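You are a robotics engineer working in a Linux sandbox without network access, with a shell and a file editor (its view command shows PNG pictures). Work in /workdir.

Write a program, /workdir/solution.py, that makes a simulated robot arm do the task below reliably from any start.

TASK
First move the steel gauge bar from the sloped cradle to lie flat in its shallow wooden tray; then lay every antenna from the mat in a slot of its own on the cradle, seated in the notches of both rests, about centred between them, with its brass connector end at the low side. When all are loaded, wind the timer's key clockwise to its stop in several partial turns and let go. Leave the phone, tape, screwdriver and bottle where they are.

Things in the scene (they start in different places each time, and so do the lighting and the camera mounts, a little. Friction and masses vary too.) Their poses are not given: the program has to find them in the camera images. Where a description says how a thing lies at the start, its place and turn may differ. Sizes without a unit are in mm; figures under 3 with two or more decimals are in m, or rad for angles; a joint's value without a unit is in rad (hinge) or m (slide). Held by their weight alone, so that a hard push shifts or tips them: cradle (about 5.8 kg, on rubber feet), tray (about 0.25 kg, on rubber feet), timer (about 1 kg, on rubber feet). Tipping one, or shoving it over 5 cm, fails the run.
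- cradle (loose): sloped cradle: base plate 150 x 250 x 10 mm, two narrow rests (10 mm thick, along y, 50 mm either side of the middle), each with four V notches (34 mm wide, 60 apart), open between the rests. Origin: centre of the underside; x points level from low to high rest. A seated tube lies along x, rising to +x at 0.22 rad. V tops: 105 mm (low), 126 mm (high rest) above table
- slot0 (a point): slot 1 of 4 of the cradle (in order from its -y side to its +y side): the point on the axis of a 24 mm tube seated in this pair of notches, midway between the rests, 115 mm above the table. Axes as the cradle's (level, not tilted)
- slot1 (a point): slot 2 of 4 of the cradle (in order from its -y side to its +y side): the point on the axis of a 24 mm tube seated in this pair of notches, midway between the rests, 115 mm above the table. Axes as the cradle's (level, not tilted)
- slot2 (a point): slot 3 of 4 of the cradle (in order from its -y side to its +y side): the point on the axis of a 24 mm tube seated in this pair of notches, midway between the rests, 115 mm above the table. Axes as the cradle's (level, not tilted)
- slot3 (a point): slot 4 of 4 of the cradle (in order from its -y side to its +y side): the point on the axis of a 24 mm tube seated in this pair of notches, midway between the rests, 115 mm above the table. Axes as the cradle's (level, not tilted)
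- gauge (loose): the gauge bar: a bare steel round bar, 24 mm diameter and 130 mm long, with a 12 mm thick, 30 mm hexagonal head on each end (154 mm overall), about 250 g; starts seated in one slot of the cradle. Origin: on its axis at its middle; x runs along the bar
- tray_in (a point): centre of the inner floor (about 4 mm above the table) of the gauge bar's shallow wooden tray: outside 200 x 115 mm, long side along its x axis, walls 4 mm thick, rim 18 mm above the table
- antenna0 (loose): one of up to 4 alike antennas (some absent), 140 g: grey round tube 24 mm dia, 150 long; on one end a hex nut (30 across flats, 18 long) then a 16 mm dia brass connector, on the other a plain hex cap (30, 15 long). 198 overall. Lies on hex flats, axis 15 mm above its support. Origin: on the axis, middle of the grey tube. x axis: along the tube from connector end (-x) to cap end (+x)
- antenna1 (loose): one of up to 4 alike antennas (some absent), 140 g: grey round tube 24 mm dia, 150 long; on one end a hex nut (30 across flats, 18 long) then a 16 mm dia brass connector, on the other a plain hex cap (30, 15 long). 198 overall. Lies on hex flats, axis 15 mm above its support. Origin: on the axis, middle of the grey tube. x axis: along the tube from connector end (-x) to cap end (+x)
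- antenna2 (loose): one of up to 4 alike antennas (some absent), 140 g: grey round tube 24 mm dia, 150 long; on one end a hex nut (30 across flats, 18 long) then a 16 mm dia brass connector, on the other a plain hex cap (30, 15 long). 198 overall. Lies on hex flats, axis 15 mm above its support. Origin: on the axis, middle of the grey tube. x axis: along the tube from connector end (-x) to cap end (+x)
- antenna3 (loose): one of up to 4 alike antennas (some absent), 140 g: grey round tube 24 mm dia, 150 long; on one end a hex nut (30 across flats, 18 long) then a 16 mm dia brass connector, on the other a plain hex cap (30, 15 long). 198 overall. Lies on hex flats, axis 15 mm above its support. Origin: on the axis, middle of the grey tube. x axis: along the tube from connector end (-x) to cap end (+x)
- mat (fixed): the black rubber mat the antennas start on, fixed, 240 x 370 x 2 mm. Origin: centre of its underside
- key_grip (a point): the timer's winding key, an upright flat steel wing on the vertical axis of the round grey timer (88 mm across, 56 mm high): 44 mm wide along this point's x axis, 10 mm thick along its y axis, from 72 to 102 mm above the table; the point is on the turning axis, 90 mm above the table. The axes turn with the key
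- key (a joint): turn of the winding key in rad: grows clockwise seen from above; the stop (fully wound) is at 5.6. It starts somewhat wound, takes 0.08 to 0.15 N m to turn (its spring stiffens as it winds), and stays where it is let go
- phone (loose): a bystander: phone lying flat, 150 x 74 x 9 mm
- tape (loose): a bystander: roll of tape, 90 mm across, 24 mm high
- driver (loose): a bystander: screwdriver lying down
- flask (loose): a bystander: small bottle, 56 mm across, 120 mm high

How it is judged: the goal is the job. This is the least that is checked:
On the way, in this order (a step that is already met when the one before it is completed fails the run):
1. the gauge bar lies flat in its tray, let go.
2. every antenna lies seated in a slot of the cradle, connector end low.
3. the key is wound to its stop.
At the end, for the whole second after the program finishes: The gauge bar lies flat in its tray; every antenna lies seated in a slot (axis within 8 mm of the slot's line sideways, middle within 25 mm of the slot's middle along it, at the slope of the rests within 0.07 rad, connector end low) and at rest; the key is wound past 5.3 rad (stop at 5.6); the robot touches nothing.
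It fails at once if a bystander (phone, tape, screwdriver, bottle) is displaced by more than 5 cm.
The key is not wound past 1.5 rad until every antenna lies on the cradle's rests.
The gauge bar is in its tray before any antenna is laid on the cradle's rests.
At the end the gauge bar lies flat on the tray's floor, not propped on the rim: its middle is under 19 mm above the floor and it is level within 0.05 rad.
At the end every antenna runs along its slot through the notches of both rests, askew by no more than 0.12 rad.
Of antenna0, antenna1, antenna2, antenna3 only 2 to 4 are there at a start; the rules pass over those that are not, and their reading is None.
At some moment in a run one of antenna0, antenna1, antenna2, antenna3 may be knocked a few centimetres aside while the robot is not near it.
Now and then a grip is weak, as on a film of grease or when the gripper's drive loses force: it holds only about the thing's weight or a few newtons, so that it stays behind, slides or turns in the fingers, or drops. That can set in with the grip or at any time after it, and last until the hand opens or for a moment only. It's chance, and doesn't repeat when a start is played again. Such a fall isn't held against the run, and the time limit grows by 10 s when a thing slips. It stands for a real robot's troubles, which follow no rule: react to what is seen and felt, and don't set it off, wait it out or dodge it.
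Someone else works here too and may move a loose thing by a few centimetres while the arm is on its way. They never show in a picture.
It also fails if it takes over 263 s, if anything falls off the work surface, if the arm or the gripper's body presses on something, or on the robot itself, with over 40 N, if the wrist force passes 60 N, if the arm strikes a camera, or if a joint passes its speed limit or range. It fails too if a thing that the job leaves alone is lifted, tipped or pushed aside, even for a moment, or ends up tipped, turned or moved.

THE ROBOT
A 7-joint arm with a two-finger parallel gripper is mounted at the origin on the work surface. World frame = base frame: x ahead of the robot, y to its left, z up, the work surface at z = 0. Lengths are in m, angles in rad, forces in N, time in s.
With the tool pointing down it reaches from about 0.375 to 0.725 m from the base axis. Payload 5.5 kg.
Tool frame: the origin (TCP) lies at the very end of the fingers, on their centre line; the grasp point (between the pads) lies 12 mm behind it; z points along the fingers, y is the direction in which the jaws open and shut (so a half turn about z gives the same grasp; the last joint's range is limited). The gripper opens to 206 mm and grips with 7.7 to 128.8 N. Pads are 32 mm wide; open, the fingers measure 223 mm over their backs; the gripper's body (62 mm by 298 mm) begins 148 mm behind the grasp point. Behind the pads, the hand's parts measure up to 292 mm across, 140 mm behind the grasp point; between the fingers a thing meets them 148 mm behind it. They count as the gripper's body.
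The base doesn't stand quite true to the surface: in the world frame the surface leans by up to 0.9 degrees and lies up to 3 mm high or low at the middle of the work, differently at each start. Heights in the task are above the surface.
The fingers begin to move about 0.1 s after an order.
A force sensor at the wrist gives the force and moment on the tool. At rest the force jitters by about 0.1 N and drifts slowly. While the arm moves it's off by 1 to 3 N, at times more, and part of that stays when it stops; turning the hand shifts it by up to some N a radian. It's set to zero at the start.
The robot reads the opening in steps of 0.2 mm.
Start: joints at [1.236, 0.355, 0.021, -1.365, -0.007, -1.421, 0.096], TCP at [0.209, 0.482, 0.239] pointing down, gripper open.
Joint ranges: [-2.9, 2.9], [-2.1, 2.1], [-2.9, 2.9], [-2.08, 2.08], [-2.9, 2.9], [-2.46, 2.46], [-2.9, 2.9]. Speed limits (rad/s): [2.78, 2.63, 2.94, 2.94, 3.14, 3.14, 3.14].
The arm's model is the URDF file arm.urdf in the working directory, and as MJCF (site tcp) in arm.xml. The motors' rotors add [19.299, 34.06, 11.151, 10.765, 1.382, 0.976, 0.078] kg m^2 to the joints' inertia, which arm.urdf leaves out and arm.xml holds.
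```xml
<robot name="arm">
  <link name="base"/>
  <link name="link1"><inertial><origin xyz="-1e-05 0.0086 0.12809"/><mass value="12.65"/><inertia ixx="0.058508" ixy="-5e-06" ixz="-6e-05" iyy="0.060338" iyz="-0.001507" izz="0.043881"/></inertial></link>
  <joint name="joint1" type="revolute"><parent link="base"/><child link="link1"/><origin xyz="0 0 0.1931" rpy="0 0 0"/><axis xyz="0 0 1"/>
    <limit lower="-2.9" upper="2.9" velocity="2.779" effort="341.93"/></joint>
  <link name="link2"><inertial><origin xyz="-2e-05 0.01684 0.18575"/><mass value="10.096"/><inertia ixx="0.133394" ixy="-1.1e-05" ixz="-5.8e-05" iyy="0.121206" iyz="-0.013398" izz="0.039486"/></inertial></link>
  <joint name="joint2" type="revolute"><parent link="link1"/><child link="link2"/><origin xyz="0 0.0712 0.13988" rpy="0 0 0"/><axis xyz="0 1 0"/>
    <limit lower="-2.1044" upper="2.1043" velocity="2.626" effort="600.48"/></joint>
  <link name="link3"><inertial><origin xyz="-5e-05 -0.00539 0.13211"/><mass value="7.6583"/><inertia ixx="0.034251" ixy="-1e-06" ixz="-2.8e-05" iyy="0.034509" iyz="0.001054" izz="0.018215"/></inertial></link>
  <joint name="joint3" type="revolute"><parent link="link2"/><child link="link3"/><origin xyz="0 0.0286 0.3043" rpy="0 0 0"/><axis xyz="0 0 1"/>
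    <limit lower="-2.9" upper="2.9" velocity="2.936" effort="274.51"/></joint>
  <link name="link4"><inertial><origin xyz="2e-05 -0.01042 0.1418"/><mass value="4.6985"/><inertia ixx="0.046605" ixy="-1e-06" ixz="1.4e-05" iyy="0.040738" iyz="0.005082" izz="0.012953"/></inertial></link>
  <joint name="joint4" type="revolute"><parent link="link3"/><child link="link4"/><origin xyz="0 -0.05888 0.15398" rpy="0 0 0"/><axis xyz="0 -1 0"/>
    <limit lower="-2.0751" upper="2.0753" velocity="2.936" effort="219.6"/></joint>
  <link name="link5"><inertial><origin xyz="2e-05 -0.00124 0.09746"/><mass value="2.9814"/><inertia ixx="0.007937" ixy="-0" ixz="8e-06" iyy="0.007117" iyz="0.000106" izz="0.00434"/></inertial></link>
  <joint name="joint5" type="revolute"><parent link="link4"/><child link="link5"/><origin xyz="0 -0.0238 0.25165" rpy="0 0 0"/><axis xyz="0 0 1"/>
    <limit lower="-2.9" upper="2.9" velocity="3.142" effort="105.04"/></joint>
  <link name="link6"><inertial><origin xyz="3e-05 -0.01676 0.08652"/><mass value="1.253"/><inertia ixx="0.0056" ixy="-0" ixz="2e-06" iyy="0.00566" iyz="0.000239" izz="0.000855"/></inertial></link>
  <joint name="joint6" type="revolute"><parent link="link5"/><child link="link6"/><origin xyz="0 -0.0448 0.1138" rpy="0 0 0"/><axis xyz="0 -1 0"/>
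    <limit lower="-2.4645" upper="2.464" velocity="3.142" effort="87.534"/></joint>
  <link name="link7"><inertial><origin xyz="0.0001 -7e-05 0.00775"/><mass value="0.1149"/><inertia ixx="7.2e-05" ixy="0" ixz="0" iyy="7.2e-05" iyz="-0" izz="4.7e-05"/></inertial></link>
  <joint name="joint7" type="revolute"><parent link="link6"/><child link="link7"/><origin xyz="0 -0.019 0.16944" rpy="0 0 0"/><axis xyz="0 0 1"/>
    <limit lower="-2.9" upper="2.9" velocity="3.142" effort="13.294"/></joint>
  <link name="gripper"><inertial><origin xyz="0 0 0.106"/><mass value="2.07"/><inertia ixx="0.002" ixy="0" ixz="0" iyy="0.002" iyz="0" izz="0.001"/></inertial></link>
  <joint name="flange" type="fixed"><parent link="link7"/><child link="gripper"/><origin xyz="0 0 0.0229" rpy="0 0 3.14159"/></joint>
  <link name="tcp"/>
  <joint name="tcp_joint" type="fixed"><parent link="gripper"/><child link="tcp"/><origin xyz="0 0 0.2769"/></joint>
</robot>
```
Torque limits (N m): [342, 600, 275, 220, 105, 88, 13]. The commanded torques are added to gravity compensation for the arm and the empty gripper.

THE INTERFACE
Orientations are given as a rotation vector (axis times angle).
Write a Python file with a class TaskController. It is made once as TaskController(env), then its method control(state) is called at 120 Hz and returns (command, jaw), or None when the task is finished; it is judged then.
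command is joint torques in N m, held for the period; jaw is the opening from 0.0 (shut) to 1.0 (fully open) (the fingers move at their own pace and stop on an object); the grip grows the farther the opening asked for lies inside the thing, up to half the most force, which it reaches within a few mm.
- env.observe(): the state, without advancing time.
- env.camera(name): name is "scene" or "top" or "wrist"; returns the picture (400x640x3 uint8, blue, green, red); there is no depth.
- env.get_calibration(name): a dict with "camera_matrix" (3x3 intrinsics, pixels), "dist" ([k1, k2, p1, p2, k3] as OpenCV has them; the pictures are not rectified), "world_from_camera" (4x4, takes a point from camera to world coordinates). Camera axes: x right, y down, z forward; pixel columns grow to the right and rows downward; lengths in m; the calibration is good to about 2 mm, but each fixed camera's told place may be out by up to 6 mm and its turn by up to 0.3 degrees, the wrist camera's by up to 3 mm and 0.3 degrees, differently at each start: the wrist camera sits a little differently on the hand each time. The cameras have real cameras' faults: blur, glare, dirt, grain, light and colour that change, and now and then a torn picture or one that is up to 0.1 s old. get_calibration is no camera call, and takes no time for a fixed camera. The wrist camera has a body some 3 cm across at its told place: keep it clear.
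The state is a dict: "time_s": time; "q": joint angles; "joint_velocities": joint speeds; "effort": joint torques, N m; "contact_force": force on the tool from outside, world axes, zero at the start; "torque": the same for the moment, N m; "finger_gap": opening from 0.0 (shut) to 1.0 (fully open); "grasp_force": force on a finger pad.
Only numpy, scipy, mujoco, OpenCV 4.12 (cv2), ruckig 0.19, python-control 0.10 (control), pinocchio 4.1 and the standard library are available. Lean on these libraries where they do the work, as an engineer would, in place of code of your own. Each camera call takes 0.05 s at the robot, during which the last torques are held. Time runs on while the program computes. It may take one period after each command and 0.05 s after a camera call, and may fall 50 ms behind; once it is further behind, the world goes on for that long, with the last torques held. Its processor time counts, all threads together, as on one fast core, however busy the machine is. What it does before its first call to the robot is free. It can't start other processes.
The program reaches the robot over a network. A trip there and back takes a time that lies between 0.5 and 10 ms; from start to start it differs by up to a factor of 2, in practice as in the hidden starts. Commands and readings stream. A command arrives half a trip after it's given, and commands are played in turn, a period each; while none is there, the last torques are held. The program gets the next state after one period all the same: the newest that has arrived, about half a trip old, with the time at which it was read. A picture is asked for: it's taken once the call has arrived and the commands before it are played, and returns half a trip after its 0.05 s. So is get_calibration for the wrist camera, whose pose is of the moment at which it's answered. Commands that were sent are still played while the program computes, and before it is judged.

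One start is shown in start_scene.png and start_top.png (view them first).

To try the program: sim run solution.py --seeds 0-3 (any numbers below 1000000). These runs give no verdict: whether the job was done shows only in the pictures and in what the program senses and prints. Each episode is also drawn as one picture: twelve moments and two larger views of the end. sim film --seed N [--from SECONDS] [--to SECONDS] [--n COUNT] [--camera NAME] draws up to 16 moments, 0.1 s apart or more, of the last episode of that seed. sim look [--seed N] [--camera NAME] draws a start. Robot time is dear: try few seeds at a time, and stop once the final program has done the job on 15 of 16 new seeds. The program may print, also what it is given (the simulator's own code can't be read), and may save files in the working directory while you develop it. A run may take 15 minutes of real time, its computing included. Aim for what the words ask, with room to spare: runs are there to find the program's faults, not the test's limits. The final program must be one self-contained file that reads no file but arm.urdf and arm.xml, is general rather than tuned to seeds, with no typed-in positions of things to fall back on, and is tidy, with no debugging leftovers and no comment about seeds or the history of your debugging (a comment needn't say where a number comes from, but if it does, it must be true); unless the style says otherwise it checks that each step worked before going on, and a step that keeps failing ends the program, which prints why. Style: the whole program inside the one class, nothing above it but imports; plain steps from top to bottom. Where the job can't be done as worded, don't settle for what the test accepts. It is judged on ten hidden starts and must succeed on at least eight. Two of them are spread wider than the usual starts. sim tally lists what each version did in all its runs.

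View /workdir/start_scene.png

View /workdir/start_top.png

```bash
cd /workdir; ls -la; cat arm.xml; sim --help; nproc; python -V
```

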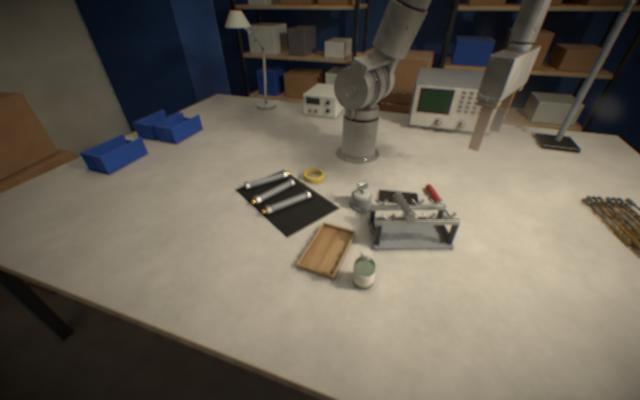

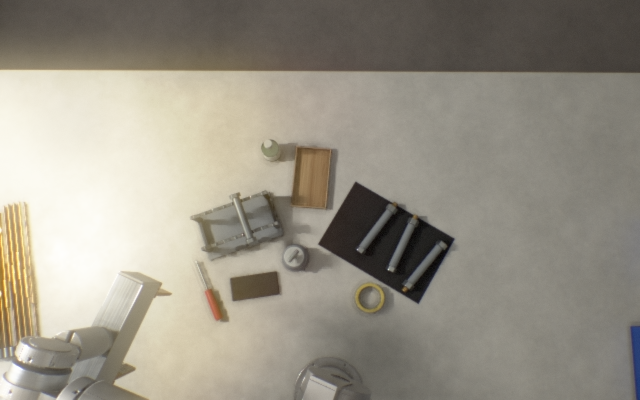

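```text
total 508
drwxr-xr-x  3 agent agent   4096 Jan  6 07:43 .
drwxr-xr-x 23 root  root    4096 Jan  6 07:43 ..
-rw-r--r--  1 agent agent   3490 Jan  1  1970 arm.urdf
-rw-r--r--  1 agent agent   2423 Jan  1  1970 arm.xml
drwxr-xr-x  2 agent agent   4096 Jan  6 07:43 pics
-rw-r--r--  1 agent agent 219160 Jan  1  1970 start_scene.png
-rw-r--r--  1 agent agent 278367 Jan  1  1970 start_top.png
<mujoco model="arm">
  <compiler angle="radian" eulerseq="XYZ"/>
  <worldbody>
    <body name="link1" pos="0 0 0.1931" euler="0 0 0">
      <joint name="joint1" axis="0 0 1" range="-2.9 2.9" armature="19.3"/>
      <inertial pos="-1e-05 0.0086 0.12809" mass="12.65" fullinertia="0.058508 0.060338 0.043881 -5e-06 -6e-05 -0.001507"/>
      <body name="link2" pos="0 0.0712 0.13988" euler="0 0 0">
        <joint name="joint2" axis="0 1 0" range="-2.1044 2.1043" armature="34.1"/>
        <inertial pos="-2e-05 0.01684 0.18575" mass="10.096" fullinertia="0.133394 0.121206 0.039486 -1.1e-05 -5.8e-05 -0.013398"/>
        <body name="link3" pos="0 0.0286 0.3043" euler="0 0 0">
          <joint name="joint3" axis="0 0 1" range="-2.9 2.9" armature="11.2"/>
          <inertial pos="-5e-05 -0.00539 0.13211" mass="7.6583" fullinertia="0.034251 0.034509 0.018215 -1e-06 -2.8e-05 0.001054"/>
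          <body name="link4" pos="0 -0.05888 0.15398" euler="0 0 0">
            <joint name="joint4" axis="0 -1 0" range="-2.0751 2.0753" armature="10.8"/>
            <inertial pos="2e-05 -0.01042 0.1418" mass="4.6985" fullinertia="0.046605 0.040738 0.012953 -1e-06 1.4e-05 0.005082"/>
            <body name="link5" pos="0 -0.0238 0.25165" euler="0 0 0">
              <joint name="joint5" axis="0 0 1" range="-2.9 2.9" armature="1.38"/>
              <inertial pos="2e-05 -0.00124 0.09746" mass="2.9814" fullinertia="0.007937 0.007117 0.00434 -0 8e-06 0.000106"/>
              <body name="link6" pos="0 -0.0448 0.1138" euler="0 0 0">
                <joint name="joint6" axis="0 -1 0" range="-2.4645 2.464" armature="0.976"/>
                <inertial pos="3e-05 -0.01676 0.08652" mass="1.253" fullinertia="0.0056 0.00566 0.000855 -0 2e-06 0.000239"/>
                <body name="link7" pos="0 -0.019 0.16944" euler="0 0 0">
                  <joint name="joint7" axis="0 0 1" range="-2.9 2.9" armature="0.0776"/>
                  <inertial pos="0.0001 -7e-05 0.00775" mass="0.1149" fullinertia="7.2e-05 7.2e-05 4.7e-05 0 0 -0"/>
                  <body name="gripper" pos="0 0 0.0229" euler="0 0 3.14159">
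                    <inertial pos="0 0 0.106" mass="2.07" diaginertia="0.002 0.002 0.001"/>
                    <site name="tcp" pos="0 0 0.2769"/>
                  </body>
                </body>
              </body>
            </body>
          </body>
        </body>
      </body>
    </body>
  </worldbody>
</mujoco>usage: sim [-h] {run,look,film,tally} ...

positional arguments:
  {run,look,film,tally}

options:
  -h, --help            show this help message and exit
4
Python 3.13.15
```

```bash
cd /workdir; for c in run look film tally; do sim $c --help; done; sim look --seed 1; sim look --seed 1 --camera wrist; ls pics; pip list 2>/dev/null
```

```text
usage: sim run [-h] [--seeds SEEDS] [--film] program

positional arguments:
  program

options:
  -h, --help     show this help message and exit
  --seeds SEEDS
  --film
usage: sim look [-h] [--seed SEED] [--camera CAMERA]

options:
  -h, --help       show this help message and exit
  --seed SEED
  --camera CAMERA
usage: sim film [-h] [--seed SEED] [--from START] [--to STOP] [--n N]
                [--camera CAMERA]

options:
  -h, --help       show this help message and exit
  --seed SEED
  --from START
  --to STOP
  --n N
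  --camera CAMERA
usage: sim tally [-h] [program]

positional arguments:
  program

options:
  -h, --help  show this help message and exit
picture: /workdir/pics/look_1.png
picture: /workdir/pics/look_2.png
look_1.png
look_2.png
```

View /workdir/pics/look_1.png

View /workdir/pics/look_2.png

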